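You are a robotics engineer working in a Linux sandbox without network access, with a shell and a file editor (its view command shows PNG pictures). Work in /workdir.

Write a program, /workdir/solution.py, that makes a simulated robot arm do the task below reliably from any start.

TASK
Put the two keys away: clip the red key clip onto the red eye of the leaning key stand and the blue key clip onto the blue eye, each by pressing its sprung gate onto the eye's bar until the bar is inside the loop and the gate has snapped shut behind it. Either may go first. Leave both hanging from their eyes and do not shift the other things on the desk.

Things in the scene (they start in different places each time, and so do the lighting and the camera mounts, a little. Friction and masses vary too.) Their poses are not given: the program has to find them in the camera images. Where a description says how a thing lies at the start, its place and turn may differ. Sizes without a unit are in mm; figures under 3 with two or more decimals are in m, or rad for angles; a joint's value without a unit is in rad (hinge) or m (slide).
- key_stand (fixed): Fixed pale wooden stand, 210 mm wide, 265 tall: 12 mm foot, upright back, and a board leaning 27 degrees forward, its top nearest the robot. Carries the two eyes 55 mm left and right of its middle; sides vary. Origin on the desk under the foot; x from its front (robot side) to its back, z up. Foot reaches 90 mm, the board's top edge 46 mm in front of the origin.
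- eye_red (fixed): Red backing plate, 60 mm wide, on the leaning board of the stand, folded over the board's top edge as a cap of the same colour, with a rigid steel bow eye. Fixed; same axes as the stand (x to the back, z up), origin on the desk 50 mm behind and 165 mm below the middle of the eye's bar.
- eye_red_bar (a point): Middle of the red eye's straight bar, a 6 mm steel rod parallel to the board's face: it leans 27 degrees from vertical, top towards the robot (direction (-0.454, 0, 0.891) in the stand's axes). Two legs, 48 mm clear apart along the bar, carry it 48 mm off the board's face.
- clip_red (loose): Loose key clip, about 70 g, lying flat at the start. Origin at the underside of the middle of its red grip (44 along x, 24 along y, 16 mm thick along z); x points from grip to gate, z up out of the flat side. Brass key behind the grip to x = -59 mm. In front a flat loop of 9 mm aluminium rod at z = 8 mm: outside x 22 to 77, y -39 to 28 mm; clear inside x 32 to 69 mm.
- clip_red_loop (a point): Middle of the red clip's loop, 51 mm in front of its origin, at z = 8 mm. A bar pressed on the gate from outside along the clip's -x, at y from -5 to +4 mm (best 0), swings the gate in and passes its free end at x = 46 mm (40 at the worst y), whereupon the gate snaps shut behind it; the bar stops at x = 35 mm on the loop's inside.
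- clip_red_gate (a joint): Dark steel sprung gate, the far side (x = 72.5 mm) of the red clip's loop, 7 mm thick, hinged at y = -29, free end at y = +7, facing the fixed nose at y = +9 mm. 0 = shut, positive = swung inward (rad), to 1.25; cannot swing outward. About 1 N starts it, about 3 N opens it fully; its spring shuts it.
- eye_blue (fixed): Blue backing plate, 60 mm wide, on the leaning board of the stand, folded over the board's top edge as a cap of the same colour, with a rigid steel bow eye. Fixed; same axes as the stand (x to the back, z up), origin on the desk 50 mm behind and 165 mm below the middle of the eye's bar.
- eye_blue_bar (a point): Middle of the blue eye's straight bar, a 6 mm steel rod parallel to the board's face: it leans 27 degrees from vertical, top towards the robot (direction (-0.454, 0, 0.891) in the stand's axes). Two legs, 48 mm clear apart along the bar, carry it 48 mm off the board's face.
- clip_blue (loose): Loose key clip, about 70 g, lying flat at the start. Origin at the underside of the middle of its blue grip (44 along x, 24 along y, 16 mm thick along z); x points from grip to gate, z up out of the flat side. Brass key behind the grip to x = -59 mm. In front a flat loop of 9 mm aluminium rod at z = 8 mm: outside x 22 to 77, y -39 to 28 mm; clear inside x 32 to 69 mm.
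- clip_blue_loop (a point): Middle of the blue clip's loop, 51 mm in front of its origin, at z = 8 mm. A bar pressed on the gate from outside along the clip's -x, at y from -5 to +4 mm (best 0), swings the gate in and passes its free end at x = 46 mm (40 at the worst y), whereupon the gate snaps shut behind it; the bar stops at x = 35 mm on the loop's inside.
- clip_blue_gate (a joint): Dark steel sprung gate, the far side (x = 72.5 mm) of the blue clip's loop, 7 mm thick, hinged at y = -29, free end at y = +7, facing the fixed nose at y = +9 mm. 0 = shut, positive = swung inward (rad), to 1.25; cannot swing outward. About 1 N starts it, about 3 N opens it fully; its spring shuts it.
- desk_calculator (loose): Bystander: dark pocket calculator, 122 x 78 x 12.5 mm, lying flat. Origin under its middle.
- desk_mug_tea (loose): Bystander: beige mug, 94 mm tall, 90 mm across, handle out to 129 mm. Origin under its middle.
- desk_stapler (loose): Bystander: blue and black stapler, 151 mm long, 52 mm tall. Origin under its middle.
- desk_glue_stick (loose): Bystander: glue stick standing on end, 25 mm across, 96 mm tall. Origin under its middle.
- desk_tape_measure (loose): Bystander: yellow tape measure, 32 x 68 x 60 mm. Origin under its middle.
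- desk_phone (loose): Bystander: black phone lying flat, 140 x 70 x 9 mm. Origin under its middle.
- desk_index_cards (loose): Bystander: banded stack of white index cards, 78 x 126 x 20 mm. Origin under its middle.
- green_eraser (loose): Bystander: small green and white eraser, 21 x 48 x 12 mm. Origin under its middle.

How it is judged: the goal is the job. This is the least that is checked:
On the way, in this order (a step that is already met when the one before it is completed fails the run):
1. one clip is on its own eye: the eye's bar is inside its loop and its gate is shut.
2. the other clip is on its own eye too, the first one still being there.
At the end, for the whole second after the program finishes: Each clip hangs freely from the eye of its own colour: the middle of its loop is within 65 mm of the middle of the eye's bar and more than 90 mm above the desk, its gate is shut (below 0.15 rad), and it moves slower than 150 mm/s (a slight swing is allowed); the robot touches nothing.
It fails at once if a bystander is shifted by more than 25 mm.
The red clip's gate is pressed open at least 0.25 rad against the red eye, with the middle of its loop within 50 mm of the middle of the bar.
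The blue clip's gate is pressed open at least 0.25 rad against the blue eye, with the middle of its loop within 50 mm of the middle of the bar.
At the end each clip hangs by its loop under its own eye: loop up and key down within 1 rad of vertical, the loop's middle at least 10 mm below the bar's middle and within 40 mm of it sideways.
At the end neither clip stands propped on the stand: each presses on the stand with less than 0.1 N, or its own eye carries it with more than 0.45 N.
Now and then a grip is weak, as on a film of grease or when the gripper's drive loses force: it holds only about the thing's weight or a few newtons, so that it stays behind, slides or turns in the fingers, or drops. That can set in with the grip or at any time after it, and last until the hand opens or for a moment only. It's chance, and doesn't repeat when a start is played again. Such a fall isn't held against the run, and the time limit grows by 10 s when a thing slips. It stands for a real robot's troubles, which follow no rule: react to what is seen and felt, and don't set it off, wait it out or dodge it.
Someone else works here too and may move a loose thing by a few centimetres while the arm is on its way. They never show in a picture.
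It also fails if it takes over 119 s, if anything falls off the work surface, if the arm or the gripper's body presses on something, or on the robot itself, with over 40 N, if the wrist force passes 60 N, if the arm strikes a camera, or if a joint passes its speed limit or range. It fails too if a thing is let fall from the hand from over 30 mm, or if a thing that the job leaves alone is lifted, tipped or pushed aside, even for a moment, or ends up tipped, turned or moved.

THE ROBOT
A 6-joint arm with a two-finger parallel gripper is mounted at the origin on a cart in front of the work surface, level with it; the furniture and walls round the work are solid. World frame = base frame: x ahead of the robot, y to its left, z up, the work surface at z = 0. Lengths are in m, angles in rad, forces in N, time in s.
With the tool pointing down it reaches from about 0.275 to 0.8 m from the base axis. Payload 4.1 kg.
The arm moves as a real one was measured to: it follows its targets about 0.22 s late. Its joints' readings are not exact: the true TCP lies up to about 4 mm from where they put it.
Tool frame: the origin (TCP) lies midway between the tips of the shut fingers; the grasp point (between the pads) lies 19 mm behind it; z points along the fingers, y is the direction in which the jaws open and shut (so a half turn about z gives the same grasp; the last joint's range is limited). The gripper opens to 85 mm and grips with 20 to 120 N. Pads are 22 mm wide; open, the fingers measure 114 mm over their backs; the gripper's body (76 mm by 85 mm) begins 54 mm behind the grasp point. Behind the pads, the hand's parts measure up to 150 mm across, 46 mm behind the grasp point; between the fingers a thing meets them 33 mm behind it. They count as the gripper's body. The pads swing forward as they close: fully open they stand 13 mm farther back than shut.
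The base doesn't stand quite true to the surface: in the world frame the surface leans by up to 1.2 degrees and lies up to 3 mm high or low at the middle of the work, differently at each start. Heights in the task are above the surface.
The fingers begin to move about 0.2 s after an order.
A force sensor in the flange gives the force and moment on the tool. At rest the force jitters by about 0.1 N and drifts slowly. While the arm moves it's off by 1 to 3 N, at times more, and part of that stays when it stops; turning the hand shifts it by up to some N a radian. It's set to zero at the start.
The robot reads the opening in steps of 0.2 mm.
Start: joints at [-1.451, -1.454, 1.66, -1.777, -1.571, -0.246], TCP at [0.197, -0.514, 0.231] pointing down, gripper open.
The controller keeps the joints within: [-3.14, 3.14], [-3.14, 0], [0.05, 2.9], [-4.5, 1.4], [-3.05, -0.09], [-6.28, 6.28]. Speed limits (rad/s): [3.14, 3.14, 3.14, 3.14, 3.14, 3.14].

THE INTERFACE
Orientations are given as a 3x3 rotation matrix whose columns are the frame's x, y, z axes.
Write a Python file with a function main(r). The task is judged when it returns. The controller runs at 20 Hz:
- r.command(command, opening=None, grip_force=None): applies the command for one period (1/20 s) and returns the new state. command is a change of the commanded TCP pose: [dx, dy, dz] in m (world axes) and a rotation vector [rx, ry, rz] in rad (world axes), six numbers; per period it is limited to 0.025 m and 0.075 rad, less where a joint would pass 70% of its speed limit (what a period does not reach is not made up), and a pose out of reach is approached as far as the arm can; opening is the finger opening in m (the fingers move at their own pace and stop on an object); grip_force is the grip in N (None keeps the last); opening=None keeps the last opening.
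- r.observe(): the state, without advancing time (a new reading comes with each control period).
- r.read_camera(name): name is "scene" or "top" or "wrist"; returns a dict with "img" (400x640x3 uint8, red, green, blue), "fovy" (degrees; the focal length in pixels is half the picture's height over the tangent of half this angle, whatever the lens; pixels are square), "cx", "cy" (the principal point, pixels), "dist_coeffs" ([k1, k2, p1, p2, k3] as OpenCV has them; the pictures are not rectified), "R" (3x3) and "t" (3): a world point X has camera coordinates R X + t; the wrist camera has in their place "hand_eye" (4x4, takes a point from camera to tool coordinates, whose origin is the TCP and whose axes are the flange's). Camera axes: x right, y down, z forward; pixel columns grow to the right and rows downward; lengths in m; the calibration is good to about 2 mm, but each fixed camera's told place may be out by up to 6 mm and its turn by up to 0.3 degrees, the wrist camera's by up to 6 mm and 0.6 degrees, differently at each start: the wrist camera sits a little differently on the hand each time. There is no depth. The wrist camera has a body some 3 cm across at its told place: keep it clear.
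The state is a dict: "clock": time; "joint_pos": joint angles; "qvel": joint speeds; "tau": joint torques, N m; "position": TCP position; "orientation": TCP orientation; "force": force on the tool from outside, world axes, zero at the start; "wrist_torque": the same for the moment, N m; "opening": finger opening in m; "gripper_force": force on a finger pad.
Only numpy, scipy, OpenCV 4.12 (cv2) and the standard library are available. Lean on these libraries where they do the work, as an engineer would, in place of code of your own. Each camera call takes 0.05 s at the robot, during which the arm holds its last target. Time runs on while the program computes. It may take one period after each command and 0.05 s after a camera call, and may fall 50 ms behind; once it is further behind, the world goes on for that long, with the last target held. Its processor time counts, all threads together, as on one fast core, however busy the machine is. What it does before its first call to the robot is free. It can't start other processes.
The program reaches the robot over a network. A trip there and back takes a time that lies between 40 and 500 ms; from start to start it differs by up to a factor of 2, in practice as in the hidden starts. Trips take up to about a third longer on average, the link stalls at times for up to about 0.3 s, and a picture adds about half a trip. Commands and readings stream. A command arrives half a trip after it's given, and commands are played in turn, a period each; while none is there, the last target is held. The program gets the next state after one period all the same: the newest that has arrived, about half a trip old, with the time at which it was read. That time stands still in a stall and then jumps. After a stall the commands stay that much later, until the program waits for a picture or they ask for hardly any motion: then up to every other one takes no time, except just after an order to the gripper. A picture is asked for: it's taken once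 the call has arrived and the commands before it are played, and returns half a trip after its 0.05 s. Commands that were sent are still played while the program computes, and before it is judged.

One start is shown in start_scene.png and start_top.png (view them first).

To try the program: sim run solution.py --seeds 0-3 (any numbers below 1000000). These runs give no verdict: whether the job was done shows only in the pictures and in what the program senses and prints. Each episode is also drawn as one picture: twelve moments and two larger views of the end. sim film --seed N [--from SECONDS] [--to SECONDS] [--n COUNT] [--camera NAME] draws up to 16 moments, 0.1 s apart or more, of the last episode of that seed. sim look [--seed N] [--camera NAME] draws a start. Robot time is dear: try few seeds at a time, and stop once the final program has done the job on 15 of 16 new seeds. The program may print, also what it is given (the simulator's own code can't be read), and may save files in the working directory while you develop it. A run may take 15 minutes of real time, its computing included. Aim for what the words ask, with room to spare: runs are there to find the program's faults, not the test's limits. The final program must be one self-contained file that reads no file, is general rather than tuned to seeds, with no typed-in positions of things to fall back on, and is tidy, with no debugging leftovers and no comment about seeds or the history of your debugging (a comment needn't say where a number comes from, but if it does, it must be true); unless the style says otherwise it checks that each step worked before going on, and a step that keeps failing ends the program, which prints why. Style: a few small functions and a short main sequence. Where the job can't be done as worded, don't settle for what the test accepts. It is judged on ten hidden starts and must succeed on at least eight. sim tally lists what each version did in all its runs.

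```bash
cd /workdir; ls -la; sim --help; nproc; python3 -c "import cv2,scipy,numpy;print(cv2.__version__,scipy.__version__,numpy.__version__)"
```

View /workdir/start_scene.png

View /workdir/start_top.png

```text
total 724
drwxr-xr-x  3 agent agent   4096 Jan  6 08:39 .
drwxr-xr-x 23 root  root    4096 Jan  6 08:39 ..
drwxr-xr-x  2 agent agent   4096 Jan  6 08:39 pics
-rw-r--r--  1 agent agent 347388 Jan  1  1970 start_scene.png
-rw-r--r--  1 agent agent 380279 Jan  1  1970 start_top.png
usage: sim [-h] {run,look,film,tally} ...

positional arguments:
  {run,look,film,tally}

options:
  -h, --help            show this help message and exit
4
4.12.0 1.16.1 2.3.5
```

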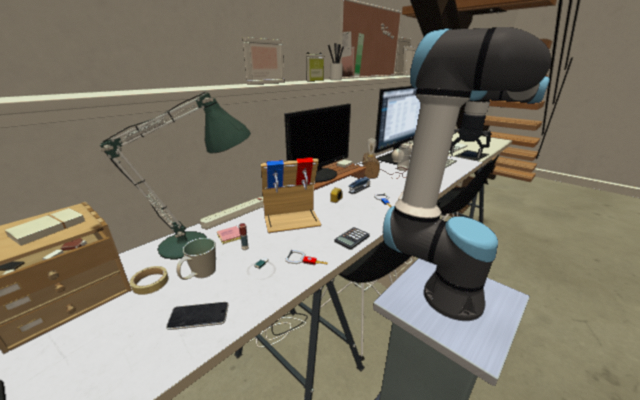

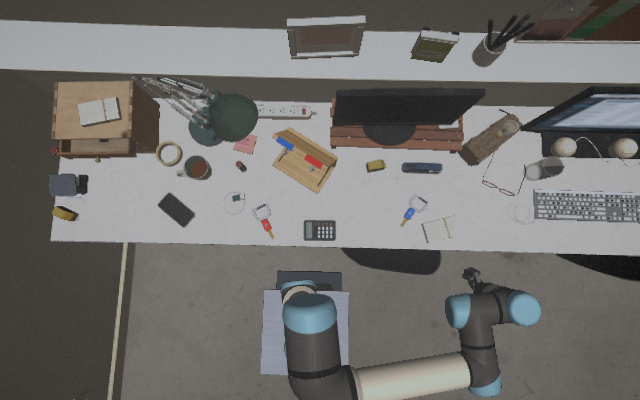

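```bash
cd /workdir; for c in run look film tally; do sim $c --help; done; ls pics; for s in 1 2 3 4 5 6; do sim look --seed $s --camera top; done; sim look --seed 1 --camera wrist; ls pics
```

```text
usage: sim run [-h] [--seeds SEEDS] [--film] program

positional arguments:
  program

options:
  -h, --help     show this help message and exit
  --seeds SEEDS
  --film
usage: sim look [-h] [--seed SEED] [--camera CAMERA]

options:
  -h, --help       show this help message and exit
  --seed SEED
  --camera CAMERA
usage: sim film [-h] [--seed SEED] [--from START] [--to STOP] [--n N]
                [--camera CAMERA]

options:
  -h, --help       show this help message and exit
  --seed SEED
  --from START
  --to STOP
  --n N
  --camera CAMERA
usage: sim tally [-h] [program]

positional arguments:
  program

options:
  -h, --help  show this help message and exit
picture: /workdir/pics/look_1.png
picture: /workdir/pics/look_2.png
picture: /workdir/pics/look_3.png
picture: /workdir/pics/look_4.png
picture: /workdir/pics/look_5.png
picture: /workdir/pics/look_6.png
picture: /workdir/pics/look_7.png
look_1.png
look_2.png
look_3.png
look_4.png
look_5.png
look_6.png
look_7.png
```

```bash
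cd /workdir; python3 -c "
import cv2,numpy as np
ims=[cv2.imread(f'pics/look_{i}.png') for i in range(1,8)]
print([i.shape for i in ims])
cv2.imwrite('m.png',np.vstack([np.hstack(ims[i:i+2]) for i in (0,2,4)]))"
```

View /workdir/m.png

View /workdir/pics/look_7.png

```text
[(400, 640, 3), (400, 640, 3), (400, 640, 3), (400, 640, 3), (400, 640, 3), (400, 640, 3), (400, 640, 3)]
```

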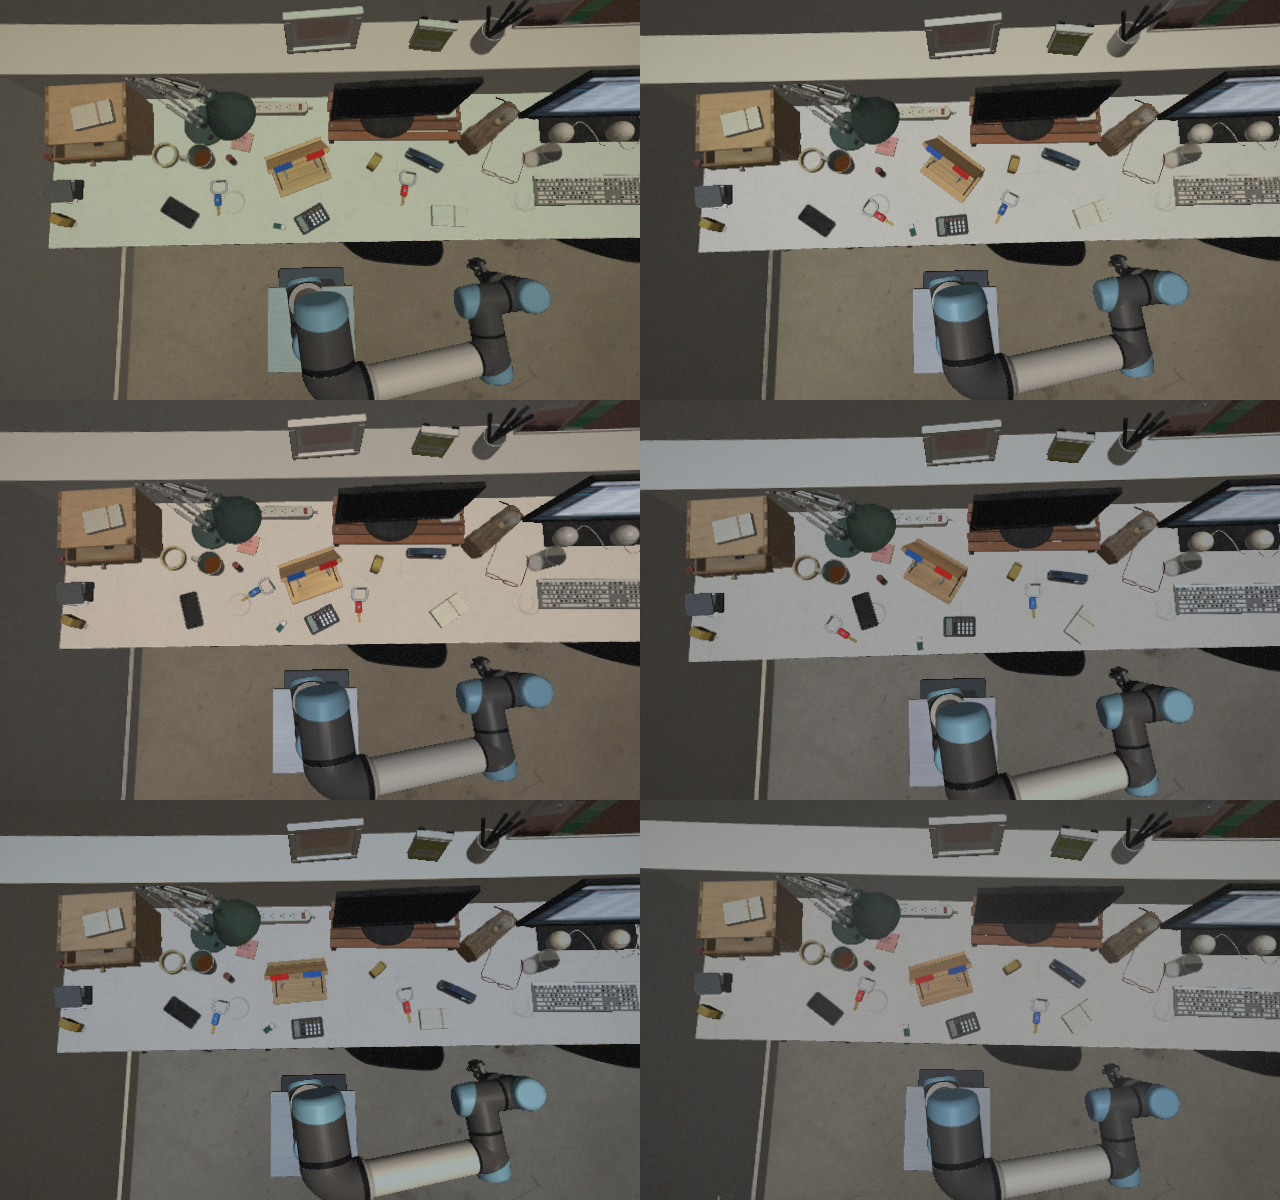

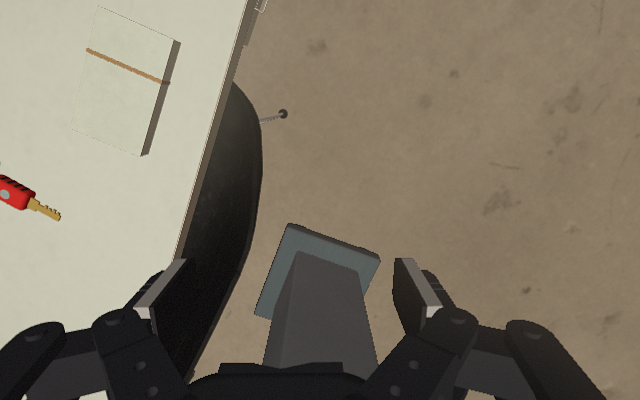

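```bash
cd /workdir; mkdir -p d; cat > p0.py <<'E'
import numpy as np, pickle, cv2,time
def main(r):
    np.set_printoptions(precision=4,suppress=True)
    s=r.observe(); print(s)
    out={}
    for n in ('scene','top','wrist'):
        c=r.read_camera(n); out[n]=c
        print(n,{k:v for k,v in c.items() if k!='img'}, r.observe()['clock'])
    pickle.dump(out,open('d/c_%d.pkl'%int(abs(out['top']['t'][0])*1e6),'wb'))
    for i in range(30):
        s=r.command([0,0,0.004 if i<10 else 0,0,0,0]); print(s['clock'],s['position'],s['force'])
E
sim run p0.py --seeds 0; ls d pics
```

```text
seed 0: ran (4.28 s)
  peaks (forces smoothed over 0.04 s; joint_speed as a share of its limit): {'wrist_N': 0.44, 'joint_speed': 0.06}
  printed:
    {'clock': 0.0, 'joint_pos': array([-1.4511, -1.4535,  1.66  , -1.7773, -1.5708, -0.2461]), 'qvel': array([ 0.0004, -0.0004, -0.0018,  0.0003, -0.0016,  0.0001]), 'tau': array([ -0.1898, -27.3522, -22.7636,  -2.5488,  -0.0011,   0.0034]), 'position': array([ 0.1967, -0.5136,  0.2313]), 'orientation': array([[ 0.3577, -0.9338, -0.    ],
           [-0.9338, -0.3577,  0.    ],
           [-0.    ,  0.    , -1.    ]]), 'force': array([0., 0., 0.]), 'wrist_torque': array([-0.0001, -0.0008,  0.0005]), 'gripper_force': 0.0, 'opening': 0.085462}
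    scene {'fovy': 70.4158003158241, 'cx': 314.5272933725222, 'cy': 201.51227814320055, 'dist_coeffs': array([-0.0007,  0.    ,  0.    ,  0.    ,  0.    ]), 'R': array([[-0.7663, -0.6417, -0.0307],
           [-0.2644,  0.3587, -0.8952],
           [ 0.5855, -0.6779, -0.4445]]), 't': array([0.3527, 0.2452, 0.7868])} 0.325
    top {'fovy': 56.73008540540868, 'cx': 315.5866656143852, 'cy': 192.34912639773174, 'dist_coeffs': array([0.03, 0.  , 0.  , 0.  , 0.  ]), 'R': array([[ 0.0026, -1.    , -0.009 ],
           [-0.9895, -0.0013, -0.1447],
           [ 0.1447,  0.0093, -0.9894]]), 't': array([-0.0032,  0.5301,  1.3603])} 0.7583
    wrist {'fovy': 62.20488681903487, 'cx': 314.33882125348765, 'cy': 195.227569702979, 'dist_coeffs': array([-0.0016,  0.    ,  0.    ,  0.    ,  0.    ]), 'hand_eye': array([[ 0.001 , -0.9587, -0.2844,  0.0713],
           [ 1.    ,  0.0011,  0.0001,  0.0041],
           [ 0.0002, -0.2844,  0.9587, -0.1409],
           [ 0.    ,  0.    ,  0.    ,  1.    ]])} 1.2083
    1.2667 [ 0.1967 -0.5136  0.2313] [ 0.1575  0.1062 -0.168 ]
    1.3083 [ 0.1967 -0.5136  0.2313] [0.0342 0.0493 0.1474]
    1.3583 [ 0.1967 -0.5136  0.2313] [-0.024  -0.0864 -0.0357]
    1.4083 [ 0.1967 -0.5136  0.2313] [0.2708 0.0689 0.0536]
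    1.4667 [ 0.1967 -0.5136  0.2313] [0.0139 0.0818 0.0702]
    1.5083 [ 0.1967 -0.5136  0.2313] [ 0.18    0.0688 -0.0443]
    1.5583 [ 0.1967 -0.5136  0.2314] [-0.1577  0.0185 -0.416 ]
    1.6083 [ 0.1967 -0.5135  0.232 ] [ 0.187   0.5409 -0.5577]
    1.6667 [ 0.1967 -0.5135  0.2339] [ 0.4378  0.459  -1.153 ]
    1.7167 [ 0.1967 -0.5136  0.2363] [ 0.1345  0.8286 -1.1231]
    1.7583 [ 0.1967 -0.5136  0.2388] [ 0.0016  0.5929 -1.7842]
    1.8167 [ 0.1967 -0.5136  0.2426] [ 0.0873  0.11   -1.2682]
    1.8583 [ 0.1967 -0.5137  0.2456] [ 0.2771 -0.4101 -0.8818]
    1.9083 [ 0.1967 -0.5137  0.2493] [ 0.2111 -0.1145 -0.9353]
    1.9583 [ 0.1967 -0.5137  0.2531] [ 0.4158  0.0533 -0.9469]
    2.0083 [ 0.1968 -0.5137  0.257 ] [-0.1287  0.1863 -0.9065]
    2.0667 [ 0.1968 -0.5137  0.2615] [-0.2435 -0.3142 -1.097 ]
    2.1083 [ 0.1967 -0.5138  0.2642] [-0.414   0.4304 -0.6324]
    2.1667 [ 0.1967 -0.5137  0.2669] [-0.3844  0.5096 -0.9648]
    2.2167 [ 0.1967 -0.5137  0.2685] [-0.9383  0.274  -0.6479]
    2.2667 [ 0.1968 -0.5137  0.2695] [-0.8627  0.3945 -0.344 ]
    2.3083 [ 0.1967 -0.5137  0.2701] [-0.688   0.7466 -0.4229]
    2.35 [ 0.1968 -0.5136  0.2704] [-0.4541  0.2067 -0.8241]
    2.4083 [ 0.1968 -0.5136  0.2708] [-0.4719  0.3045 -1.2008]
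    2.4583 [ 0.1967 -0.5136  0.271 ] [-0.4182  0.3419 -1.0583]
    2.5167 [ 0.1967 -0.5136  0.2711] [-0.4812  0.1988 -1.0923]
    2.5667 [ 0.1967 -0.5136  0.2712] [-0.3649  0.1254 -0.9788]
    2.6083 [ 0.1967 -0.5136  0.2712] [-0.2286  0.185  -1.1415]
    2.6667 [ 0.1967 -0.5136  0.2712] [-0.3718  0.2283 -1.0381]
    2.7083 [ 0.1967 -0.5136  0.2713] [-0.3808  0.1994 -1.0076]
seed 0 drawn, picture: /workdir/pics/film_1_0.png
1 run
d:
c_3202.pkl

pics:
film_1_0.png
look_1.png
look_2.png
look_3.png
look_4.png
look_5.png
look_6.png
look_7.png
```

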